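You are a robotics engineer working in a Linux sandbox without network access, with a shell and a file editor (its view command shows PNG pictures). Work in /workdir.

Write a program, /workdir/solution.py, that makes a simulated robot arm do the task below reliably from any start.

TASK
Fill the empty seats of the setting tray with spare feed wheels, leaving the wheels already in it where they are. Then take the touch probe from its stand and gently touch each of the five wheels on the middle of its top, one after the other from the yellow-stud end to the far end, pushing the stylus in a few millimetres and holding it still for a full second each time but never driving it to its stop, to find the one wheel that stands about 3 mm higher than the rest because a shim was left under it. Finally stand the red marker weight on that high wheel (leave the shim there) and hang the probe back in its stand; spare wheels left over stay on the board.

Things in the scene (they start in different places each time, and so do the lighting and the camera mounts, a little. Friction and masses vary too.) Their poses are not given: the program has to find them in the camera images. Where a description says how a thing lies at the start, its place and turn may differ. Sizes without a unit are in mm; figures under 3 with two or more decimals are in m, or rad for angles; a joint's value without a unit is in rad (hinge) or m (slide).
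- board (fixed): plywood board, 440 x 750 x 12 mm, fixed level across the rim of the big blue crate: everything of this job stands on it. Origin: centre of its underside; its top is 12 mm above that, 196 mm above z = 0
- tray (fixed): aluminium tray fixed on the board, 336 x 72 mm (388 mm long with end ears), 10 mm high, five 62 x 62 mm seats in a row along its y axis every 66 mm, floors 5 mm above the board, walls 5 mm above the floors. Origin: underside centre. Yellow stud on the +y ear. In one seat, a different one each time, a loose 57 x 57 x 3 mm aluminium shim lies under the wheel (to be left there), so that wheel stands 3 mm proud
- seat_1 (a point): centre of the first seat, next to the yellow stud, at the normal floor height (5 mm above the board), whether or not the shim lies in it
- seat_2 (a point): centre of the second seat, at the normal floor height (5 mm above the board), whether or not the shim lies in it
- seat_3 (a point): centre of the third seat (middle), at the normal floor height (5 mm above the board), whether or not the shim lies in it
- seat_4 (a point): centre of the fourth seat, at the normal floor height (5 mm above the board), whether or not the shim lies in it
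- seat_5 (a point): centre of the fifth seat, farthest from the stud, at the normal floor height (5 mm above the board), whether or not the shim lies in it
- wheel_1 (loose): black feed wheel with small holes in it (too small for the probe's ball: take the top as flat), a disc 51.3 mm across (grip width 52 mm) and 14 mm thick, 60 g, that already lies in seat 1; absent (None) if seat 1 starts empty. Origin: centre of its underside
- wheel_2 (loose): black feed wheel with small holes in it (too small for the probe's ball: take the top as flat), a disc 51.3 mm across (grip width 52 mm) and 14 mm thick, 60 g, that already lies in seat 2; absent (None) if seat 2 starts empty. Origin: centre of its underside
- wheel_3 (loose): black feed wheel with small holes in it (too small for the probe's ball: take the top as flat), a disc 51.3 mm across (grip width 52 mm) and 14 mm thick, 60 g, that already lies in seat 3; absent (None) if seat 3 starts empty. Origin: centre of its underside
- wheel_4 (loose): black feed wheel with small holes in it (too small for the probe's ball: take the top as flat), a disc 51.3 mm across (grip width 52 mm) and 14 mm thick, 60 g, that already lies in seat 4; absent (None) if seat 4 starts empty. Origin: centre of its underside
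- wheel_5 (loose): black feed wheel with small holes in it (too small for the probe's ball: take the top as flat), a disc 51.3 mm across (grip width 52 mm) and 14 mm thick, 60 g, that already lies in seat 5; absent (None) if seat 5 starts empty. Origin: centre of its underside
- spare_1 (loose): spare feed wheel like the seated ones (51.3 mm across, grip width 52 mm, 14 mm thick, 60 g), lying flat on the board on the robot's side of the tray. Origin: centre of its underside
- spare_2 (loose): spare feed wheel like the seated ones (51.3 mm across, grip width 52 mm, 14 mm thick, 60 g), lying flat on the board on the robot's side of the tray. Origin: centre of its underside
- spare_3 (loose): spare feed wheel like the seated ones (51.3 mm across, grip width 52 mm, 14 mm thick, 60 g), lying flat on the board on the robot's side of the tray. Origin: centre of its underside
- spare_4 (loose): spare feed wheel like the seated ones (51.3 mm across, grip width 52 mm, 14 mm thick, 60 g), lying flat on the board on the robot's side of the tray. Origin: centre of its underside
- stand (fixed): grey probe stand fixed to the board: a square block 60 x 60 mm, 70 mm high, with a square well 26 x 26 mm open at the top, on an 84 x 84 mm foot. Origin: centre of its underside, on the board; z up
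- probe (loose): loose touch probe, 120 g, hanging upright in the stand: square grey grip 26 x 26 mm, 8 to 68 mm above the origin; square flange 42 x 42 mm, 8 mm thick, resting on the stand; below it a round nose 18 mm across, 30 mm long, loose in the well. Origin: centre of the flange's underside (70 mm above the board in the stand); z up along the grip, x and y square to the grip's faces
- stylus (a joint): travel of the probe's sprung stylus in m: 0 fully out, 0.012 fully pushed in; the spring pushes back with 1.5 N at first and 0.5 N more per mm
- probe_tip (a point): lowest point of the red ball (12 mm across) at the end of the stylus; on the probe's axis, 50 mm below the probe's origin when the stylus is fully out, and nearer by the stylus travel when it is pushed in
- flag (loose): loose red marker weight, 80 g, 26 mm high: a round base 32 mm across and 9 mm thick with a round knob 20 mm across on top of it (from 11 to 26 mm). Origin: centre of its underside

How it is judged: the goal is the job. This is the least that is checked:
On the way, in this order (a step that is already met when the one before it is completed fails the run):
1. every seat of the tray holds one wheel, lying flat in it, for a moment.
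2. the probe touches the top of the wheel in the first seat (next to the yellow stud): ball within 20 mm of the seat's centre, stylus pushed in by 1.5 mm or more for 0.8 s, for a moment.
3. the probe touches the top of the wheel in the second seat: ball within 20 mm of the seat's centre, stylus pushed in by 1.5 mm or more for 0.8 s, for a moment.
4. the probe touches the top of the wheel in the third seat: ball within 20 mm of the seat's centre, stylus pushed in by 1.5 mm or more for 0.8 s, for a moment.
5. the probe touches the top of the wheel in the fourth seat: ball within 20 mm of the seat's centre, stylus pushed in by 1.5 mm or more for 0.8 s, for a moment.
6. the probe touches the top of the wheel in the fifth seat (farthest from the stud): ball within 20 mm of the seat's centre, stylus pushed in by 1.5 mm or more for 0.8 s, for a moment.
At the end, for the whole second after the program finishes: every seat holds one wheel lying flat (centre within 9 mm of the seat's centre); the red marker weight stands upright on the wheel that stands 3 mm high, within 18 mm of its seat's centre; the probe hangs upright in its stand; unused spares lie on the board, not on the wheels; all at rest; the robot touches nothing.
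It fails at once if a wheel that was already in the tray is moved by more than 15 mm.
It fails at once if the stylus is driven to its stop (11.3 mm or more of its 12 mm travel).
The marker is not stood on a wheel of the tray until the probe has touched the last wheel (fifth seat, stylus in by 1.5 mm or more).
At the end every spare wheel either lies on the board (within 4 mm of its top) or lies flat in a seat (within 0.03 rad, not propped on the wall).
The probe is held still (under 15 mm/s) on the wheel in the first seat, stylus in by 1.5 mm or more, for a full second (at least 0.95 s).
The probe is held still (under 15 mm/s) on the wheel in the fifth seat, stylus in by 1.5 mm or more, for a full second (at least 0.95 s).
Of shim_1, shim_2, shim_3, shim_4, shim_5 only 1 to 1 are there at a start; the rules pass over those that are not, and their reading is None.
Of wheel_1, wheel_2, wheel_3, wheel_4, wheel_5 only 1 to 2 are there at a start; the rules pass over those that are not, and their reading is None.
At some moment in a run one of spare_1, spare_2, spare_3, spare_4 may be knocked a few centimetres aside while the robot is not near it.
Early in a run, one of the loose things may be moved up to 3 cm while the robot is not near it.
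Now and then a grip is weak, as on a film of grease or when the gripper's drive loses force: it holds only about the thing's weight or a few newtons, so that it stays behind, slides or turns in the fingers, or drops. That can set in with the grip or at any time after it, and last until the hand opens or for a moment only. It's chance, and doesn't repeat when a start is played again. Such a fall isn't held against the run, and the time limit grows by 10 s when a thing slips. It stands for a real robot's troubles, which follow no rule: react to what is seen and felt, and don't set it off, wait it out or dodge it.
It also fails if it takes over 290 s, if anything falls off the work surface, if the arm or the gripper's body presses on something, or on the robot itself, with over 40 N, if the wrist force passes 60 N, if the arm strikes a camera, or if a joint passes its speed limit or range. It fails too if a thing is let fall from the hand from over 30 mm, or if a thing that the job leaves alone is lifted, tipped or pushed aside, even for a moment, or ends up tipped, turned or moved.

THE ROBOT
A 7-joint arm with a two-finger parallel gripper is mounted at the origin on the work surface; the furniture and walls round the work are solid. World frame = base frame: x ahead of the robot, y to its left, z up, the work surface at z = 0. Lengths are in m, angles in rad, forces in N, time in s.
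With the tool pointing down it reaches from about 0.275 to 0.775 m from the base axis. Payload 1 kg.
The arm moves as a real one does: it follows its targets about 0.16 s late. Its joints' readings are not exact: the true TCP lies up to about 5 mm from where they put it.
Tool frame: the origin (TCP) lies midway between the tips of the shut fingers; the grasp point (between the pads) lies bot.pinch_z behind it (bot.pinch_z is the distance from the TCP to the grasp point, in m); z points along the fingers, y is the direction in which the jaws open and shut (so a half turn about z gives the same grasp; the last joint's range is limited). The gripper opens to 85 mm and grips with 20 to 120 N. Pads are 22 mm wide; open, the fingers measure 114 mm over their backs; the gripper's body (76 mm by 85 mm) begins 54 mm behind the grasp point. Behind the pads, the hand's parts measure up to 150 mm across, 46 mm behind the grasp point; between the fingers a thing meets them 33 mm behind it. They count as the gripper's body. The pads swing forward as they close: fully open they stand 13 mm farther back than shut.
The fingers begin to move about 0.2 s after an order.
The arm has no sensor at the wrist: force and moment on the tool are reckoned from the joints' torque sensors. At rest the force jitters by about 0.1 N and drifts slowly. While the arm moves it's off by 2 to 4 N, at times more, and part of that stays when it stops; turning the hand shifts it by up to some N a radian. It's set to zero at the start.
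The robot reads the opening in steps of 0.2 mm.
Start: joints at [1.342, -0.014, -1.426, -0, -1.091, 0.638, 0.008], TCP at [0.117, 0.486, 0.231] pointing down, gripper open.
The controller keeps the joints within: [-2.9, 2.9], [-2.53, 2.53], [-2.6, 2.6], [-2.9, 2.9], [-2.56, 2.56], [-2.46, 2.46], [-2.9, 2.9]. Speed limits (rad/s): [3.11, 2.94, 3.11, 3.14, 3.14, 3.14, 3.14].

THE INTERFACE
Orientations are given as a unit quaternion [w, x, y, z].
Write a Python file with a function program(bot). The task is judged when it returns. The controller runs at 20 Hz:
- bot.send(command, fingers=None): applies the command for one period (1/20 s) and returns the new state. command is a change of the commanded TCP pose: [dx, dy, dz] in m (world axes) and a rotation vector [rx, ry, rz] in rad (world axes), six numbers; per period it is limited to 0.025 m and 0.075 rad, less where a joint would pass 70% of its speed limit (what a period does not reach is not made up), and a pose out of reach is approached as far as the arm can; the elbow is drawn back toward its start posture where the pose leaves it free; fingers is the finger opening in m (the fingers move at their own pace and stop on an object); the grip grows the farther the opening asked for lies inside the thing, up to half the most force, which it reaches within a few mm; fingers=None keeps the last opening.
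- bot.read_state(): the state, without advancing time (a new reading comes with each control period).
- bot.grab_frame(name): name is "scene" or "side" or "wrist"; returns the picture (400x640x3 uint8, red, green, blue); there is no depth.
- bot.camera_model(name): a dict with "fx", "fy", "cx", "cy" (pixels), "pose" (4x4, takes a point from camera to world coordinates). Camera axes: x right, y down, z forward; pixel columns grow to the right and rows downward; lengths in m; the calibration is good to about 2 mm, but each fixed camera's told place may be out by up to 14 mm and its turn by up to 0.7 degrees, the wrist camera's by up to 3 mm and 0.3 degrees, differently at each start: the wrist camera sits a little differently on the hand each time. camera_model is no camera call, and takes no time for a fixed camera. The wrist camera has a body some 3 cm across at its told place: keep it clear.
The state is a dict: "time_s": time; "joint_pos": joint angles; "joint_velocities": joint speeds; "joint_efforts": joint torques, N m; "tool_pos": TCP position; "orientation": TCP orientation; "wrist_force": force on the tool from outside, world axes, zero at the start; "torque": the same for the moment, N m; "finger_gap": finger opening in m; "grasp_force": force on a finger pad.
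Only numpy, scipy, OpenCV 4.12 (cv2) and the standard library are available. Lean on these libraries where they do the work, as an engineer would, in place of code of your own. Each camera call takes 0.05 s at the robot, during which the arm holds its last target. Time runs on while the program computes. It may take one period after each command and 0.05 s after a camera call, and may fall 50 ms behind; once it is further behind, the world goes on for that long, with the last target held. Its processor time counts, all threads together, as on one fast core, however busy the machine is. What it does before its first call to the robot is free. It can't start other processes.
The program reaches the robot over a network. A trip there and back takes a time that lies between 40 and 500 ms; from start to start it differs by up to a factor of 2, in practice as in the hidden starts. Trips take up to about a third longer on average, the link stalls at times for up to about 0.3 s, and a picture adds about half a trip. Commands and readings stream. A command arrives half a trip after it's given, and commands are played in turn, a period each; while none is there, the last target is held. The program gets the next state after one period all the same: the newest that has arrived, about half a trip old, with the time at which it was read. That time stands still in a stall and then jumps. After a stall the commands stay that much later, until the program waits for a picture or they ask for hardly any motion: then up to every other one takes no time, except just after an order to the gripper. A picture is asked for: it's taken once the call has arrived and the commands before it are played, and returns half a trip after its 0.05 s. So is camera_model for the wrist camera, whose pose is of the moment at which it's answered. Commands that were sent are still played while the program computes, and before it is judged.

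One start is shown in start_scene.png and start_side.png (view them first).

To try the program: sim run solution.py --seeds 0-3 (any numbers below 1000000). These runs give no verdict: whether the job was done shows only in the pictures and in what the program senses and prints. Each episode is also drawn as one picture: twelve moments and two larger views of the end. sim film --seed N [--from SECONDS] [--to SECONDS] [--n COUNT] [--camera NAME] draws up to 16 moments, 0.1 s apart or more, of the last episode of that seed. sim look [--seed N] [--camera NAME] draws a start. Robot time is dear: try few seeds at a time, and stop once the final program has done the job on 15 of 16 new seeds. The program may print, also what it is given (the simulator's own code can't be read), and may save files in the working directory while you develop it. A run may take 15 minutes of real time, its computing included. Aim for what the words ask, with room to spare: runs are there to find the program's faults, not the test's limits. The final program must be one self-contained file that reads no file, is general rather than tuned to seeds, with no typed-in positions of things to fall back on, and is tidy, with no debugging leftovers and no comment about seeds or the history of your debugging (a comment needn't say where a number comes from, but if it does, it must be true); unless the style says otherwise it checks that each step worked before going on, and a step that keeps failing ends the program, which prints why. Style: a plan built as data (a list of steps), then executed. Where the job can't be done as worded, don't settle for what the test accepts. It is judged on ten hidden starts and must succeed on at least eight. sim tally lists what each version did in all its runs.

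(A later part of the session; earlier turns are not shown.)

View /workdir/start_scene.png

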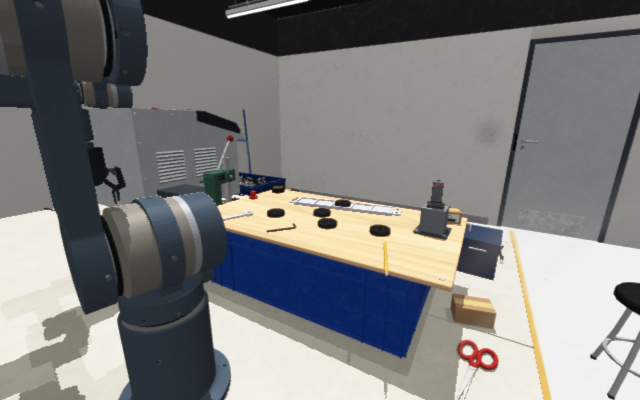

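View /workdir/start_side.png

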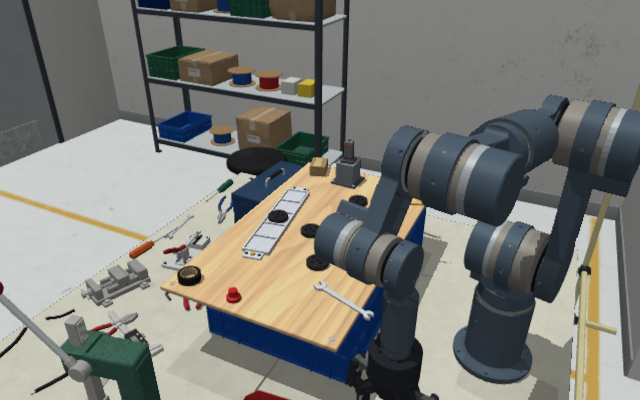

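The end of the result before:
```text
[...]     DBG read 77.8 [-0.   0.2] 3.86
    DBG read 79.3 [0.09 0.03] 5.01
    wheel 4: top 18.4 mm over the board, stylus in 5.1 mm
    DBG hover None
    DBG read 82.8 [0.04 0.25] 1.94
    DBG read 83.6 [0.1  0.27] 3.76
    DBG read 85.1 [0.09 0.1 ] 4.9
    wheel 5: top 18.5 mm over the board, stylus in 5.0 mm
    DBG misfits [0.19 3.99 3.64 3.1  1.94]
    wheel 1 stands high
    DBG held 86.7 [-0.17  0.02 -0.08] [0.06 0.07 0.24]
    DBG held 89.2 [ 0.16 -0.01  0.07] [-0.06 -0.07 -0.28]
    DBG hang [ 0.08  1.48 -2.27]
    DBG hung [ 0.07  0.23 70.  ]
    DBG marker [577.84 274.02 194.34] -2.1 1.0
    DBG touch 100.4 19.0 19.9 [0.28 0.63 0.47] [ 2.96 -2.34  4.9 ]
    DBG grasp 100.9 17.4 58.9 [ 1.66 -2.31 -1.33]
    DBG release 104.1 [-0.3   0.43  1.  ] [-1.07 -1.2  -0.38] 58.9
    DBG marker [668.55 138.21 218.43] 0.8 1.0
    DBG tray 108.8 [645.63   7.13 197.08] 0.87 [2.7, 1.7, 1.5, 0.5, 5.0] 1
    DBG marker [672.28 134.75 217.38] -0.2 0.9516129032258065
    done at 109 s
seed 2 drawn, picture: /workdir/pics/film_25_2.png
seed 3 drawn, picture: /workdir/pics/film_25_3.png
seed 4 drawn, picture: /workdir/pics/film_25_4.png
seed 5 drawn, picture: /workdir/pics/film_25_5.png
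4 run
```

```bash
cd /workdir; python3 - <<'E'
exec(open('dev/lib.py').read())
V,S=load(2793)
g=lambda t:min(V,key=lambda v:abs(v.t-t))
ims=[cv2.convertScaleAbs(canvas(g(t),3),alpha=1.5)[:,700:1260] for t in (54.3,58.3,88.4)]
v=g(108.7);im=cv2.convertScaleAbs(canvas(v,6),alpha=1.5);draw(im,v,MARKER,upright(.5457,-.140,.194),k=6);c=crop(im,v,(.553,-.127,.225),560,6)
V,S2=load(20700);v=g(82.0)
ims.append(np.vstack([c,canvas(v,2)[:640,360:920]]))
sheet(ims,4)
for s in S[::2]:
    if 54<s['time_s']<58.6: print(round(s['time_s'],2),round(s['finger_gap']*1e3,1),round(s['grasp_force'],1),s['wrist_force'],s['tool_pos']*1e3)
E
```

View /workdir/d/v.png

```text
54.1 25.3 60.6 [ 0.93  1.41 -1.28] [ 457.63 -341.08  356.26]
54.48 25.3 60.6 [ 0.97  1.72 -1.43] [ 457.56 -341.08  356.72]
54.58 25.3 60.6 [ 1.03  1.57 -1.42] [ 457.57 -341.08  356.77]
54.67 25.5 42.7 [ 0.57  2.2  -0.6 ] [ 457.68 -340.95  356.79]
54.77 25.9 9.9 [ 0.58  1.47 -0.3 ] [ 458.07 -339.32  356.72]
54.88 25.3 64.0 [-0.38  1.77 -0.06] [ 459.77 -334.56  356.64]
54.98 25.3 64.0 [ 0.12  1.71 -0.61] [ 463.   -325.86  356.41]
55.08 25.3 64.0 [ 3.38 -0.62 -0.73] [ 467.32 -313.49  356.14]
55.17 25.3 64.0 [ 1.73  0.95 -0.56] [ 472.34 -297.86  355.84]
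55.27 25.3 64.0 [ 2.01  1.09 -1.08] [ 477.65 -279.41  355.58]
55.38 25.3 64.0 [ 2.41 -0.34 -0.71] [ 483.78 -258.5   356.63]
55.48 25.3 64.1 [ 2.58  1.03 -0.72] [ 491.27 -235.56  357.51]
55.58 25.3 64.1 [ 0.77  1.28 -0.75] [ 499.33 -210.77  357.58]
55.67 25.3 64.1 [1.5  0.27 0.03] [ 507.69 -184.57  357.49]
55.77 25.3 64.1 [ 0.77  0.47 -0.09] [ 515.55 -157.49  357.41]
55.88 25.3 64.1 [1.41 0.87 0.08] [ 523.43 -130.08  357.51]
55.98 25.3 64.1 [ 1.85  1.37 -0.25] [ 532.67 -102.48  357.93]
56.08 25.3 64.1 [1.58 1.62 0.36] [541.79 -75.08 358.41]
56.17 25.3 64.1 [ 1.53  0.65 -1.92] [550.82 -48.08 358.86]
56.27 25.3 64.1 [1.58 1.08 0.57] [559.49 -21.21 358.84]
56.38 25.3 64.1 [ 1.92  0.17 -1.22] [567.75   4.41 358.84]
56.48 25.3 64.1 [ 0.91  0.66 -1.19] [575.49  28.43 358.83]
56.58 25.3 64.2 [ 1.42  0.18 -0.37] [582.58  50.49 358.78]
56.67 25.3 64.2 [ 0.67 -0.1  -1.12] [588.89  70.19 358.71]
56.77 25.3 64.2 [1.3  1.01 0.57] [594.31  87.15 358.6 ]
56.88 25.3 64.2 [ 1.62  0.81 -0.68] [598.72 100.99 358.47]
56.98 25.3 64.2 [ 2.95  1.98 -0.67] [602.34 111.75 358.1 ]
57.08 25.3 64.2 [0.54 1.98 0.66] [604.89 118.49 357.47]
57.17 25.3 64.2 [0.68 0.47 0.17] [606.22 121.24 356.12]
57.27 25.3 64.2 [ 0.7  -0.02  1.13] [606.69 122.41 351.67]
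57.38 25.3 64.2 [ 2.11  1.08 -0.75] [608.12 123.59 337.2 ]
57.48 25.3 64.2 [0.74 1.56 0.18] [607.69 123.89 322.08]
57.58 25.3 64.2 [ 2.45  1.3  -0.15] [606.52 123.64 312.32]
57.67 25.3 64.2 [1.12 0.8  0.41] [606.47 123.75 309.04]
57.77 25.3 64.2 [2.46 1.24 0.9 ] [606.97 124.04 309.07]
57.88 25.3 64.3 [2.37 1.51 0.93] [607.13 124.18 309.15]
57.98 25.3 64.3 [2.52 1.5  0.64] [606.94 124.14 308.7 ]
58.08 25.3 64.3 [1.59 1.2  1.11] [606.76 123.92 308.28]
58.45 25.3 64.3 [0.82 0.18 0.35] [606.66 122.98 308.04]
58.55 25.3 64.3 [1.02 0.39 0.33] [606.65 122.95 308.01]
```

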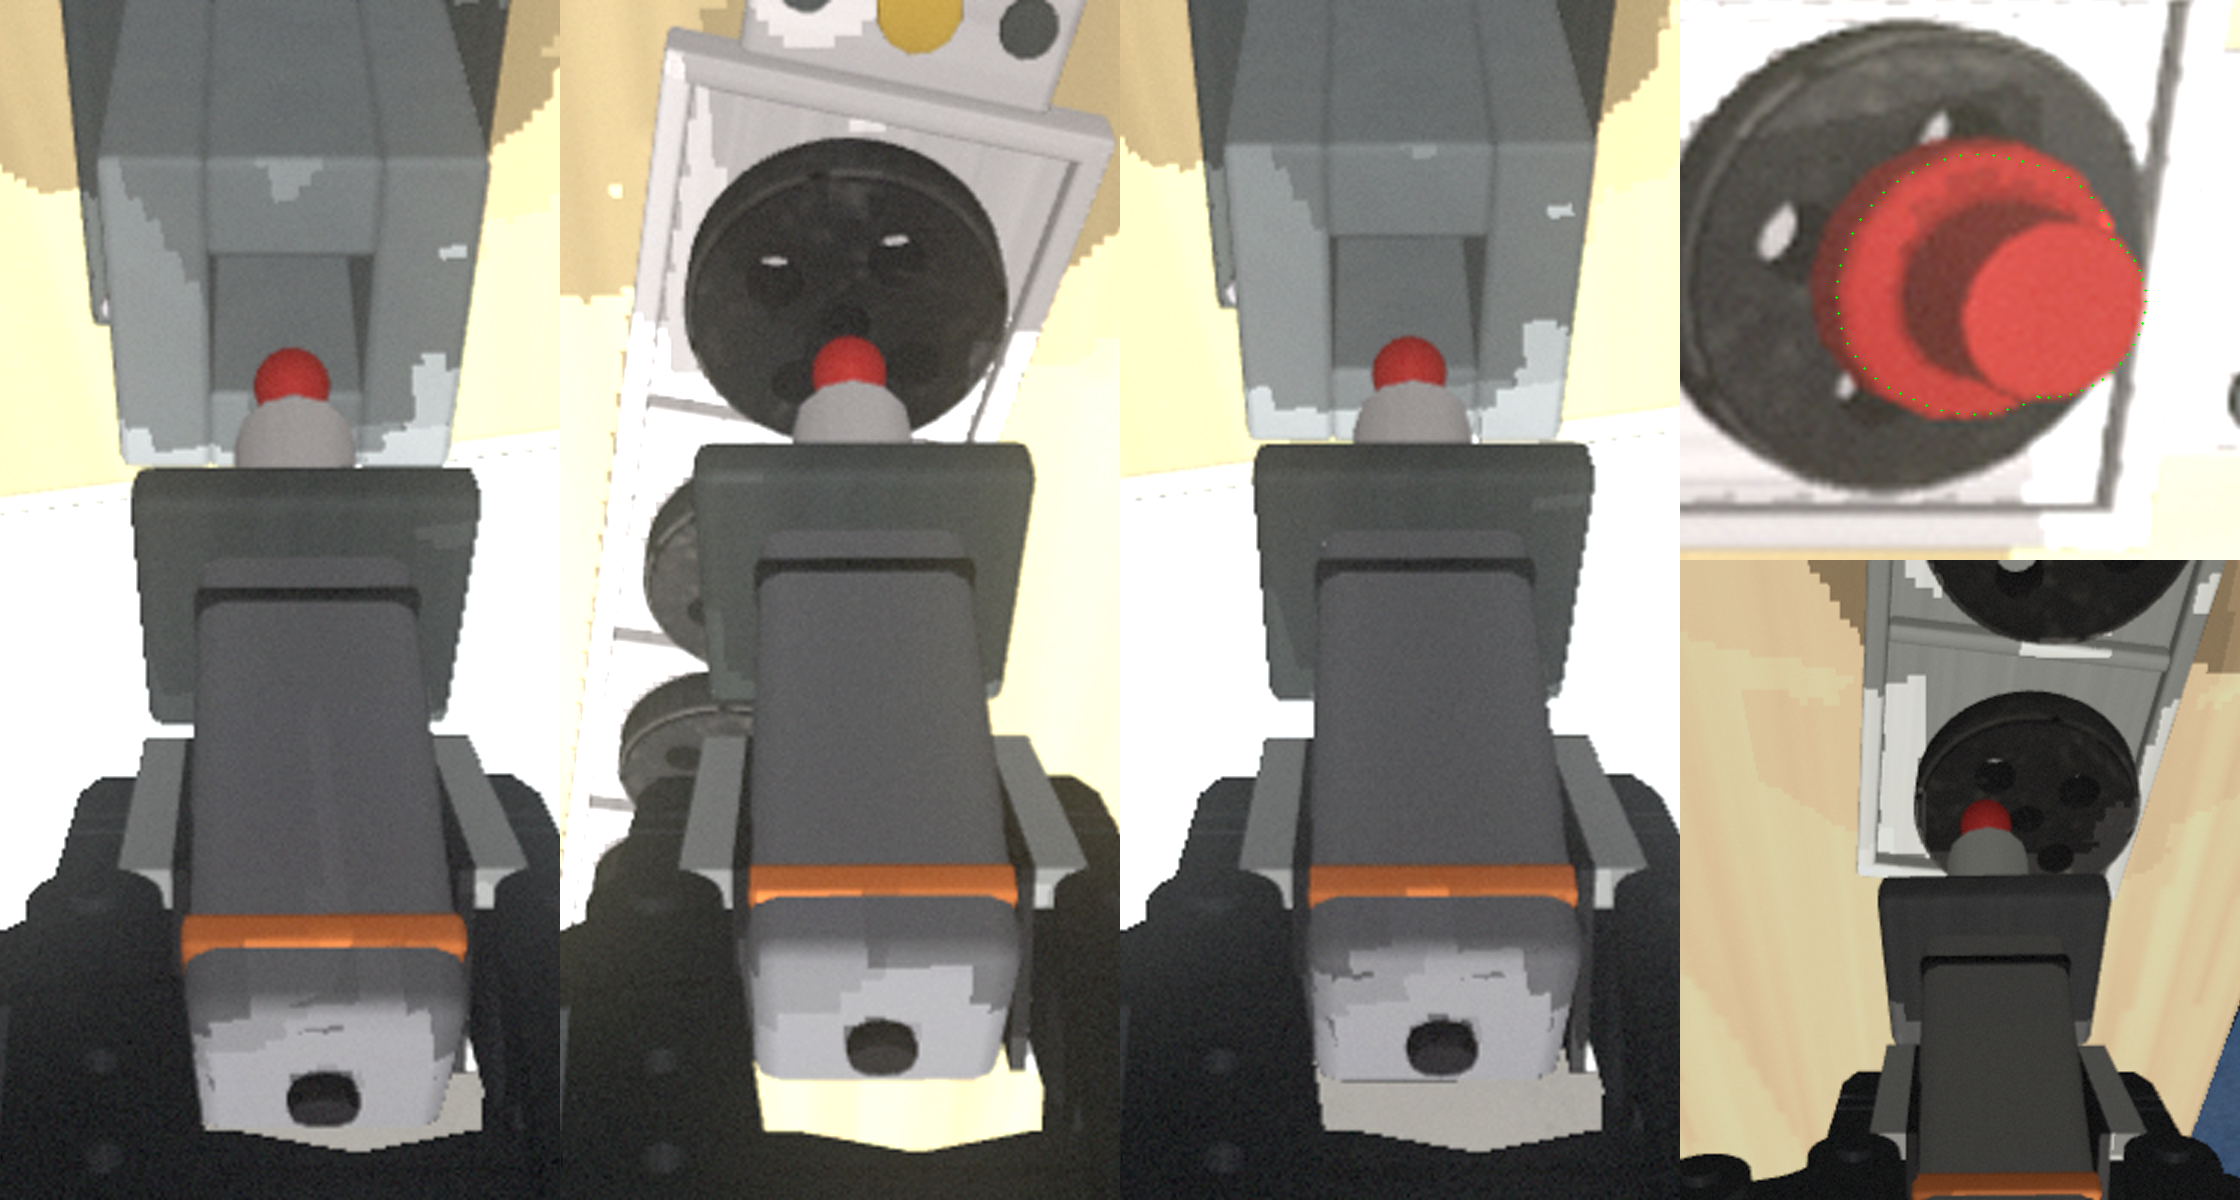

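```bash
cd /workdir; python3 - <<'E'
exec(open('dev/lib.py').read())
G=np.linalg.inv(hand_pose((0,0,.046),0,np.radians(30))@pose((0,0,.0187)))
for tag,ts in ((21438,(63,70.9,94.4)),(4223,(54.3,63,84.6)),(20700,(54.4,65,89.1)),(2793,(54.3,)),(14146,(74.6,78.3))):
  V,S=load(tag)
  for t in ts:
    v=min(V,key=lambda v:abs(v.t-t)); h=fit_held_probe(v,G,np.array([0,0,-.0187]))
    if h is None: print('none');continue
    out=[]
    for rows in ([(21,y,0,0,1,0,0,0,-1) for y in range(-6,7,2)],[(x,21,8,1,0,0,0,1,0) for x in range(-12,19,3)],[(x,-21,8,1,0,0,0,-1,0) for x in range(-12,19,3)]):
        e=np.hsplit(np.array(rows,float)*np.repeat([MM,1,1],3),3)
        px,n=edge_pixels(v,v.hand@h,*e);o,s=find_edges(v,v.light,px,n,5,True);out+=[np.median(o),np.median(s)]
    d=np.linalg.inv(G)@h
    print(tag,t,np.array(out),d[:3,3]*1e3)
E
```

```text
21438 63 [-2.31 31.68  0.03 21.27  0.07 18.98] [-0.69  0.06  0.24]
21438 70.9 [-2.41 32.28  0.03 13.06 -0.61 51.79] [-0.59  0.07  0.3 ]
21438 94.4 [-2.4  35.13 -0.14 24.36 -0.47 14.09] [-0.54  0.08  0.38]
4223 54.3 [-2.54 22.09 -0.1  81.4  -0.82 63.86] [ 1.14 -0.13  0.85]
4223 63 [-2.66 24.75 -0.34 67.43 -0.73 55.93] [ 1.21 -0.09  0.85]
4223 84.6 [-2.55 21.7  -0.15 79.1  -0.78 63.49] [ 1.1  -0.15  0.81]
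20700 54.4 [-2.37 26.11 -0.05 88.83 -0.88 71.93] [-0.41 -1.05 -0.66]
20700 65 [-1.92 25.91  0.33 11.21 -0.55 60.7 ] [-0.75 -1.05 -0.78]
20700 89.1 [-2.39 25.62 -0.08 89.43 -0.84 72.18] [-0.41 -1.04 -0.68]
2793 54.3 [-2.46 30.55 -0.03 69.15 -0.55 56.23] [ 1.3  -0.16  0.22]
14146 74.6 [-2.32 21.23 -0.09 68.36 -0.35 49.02] [-0.92 -0.25  0.3 ]
14146 78.3 [-2.44 23.9   0.01 47.96 -0.36 42.62] [-0.88 -0.22  0.3 ]
```

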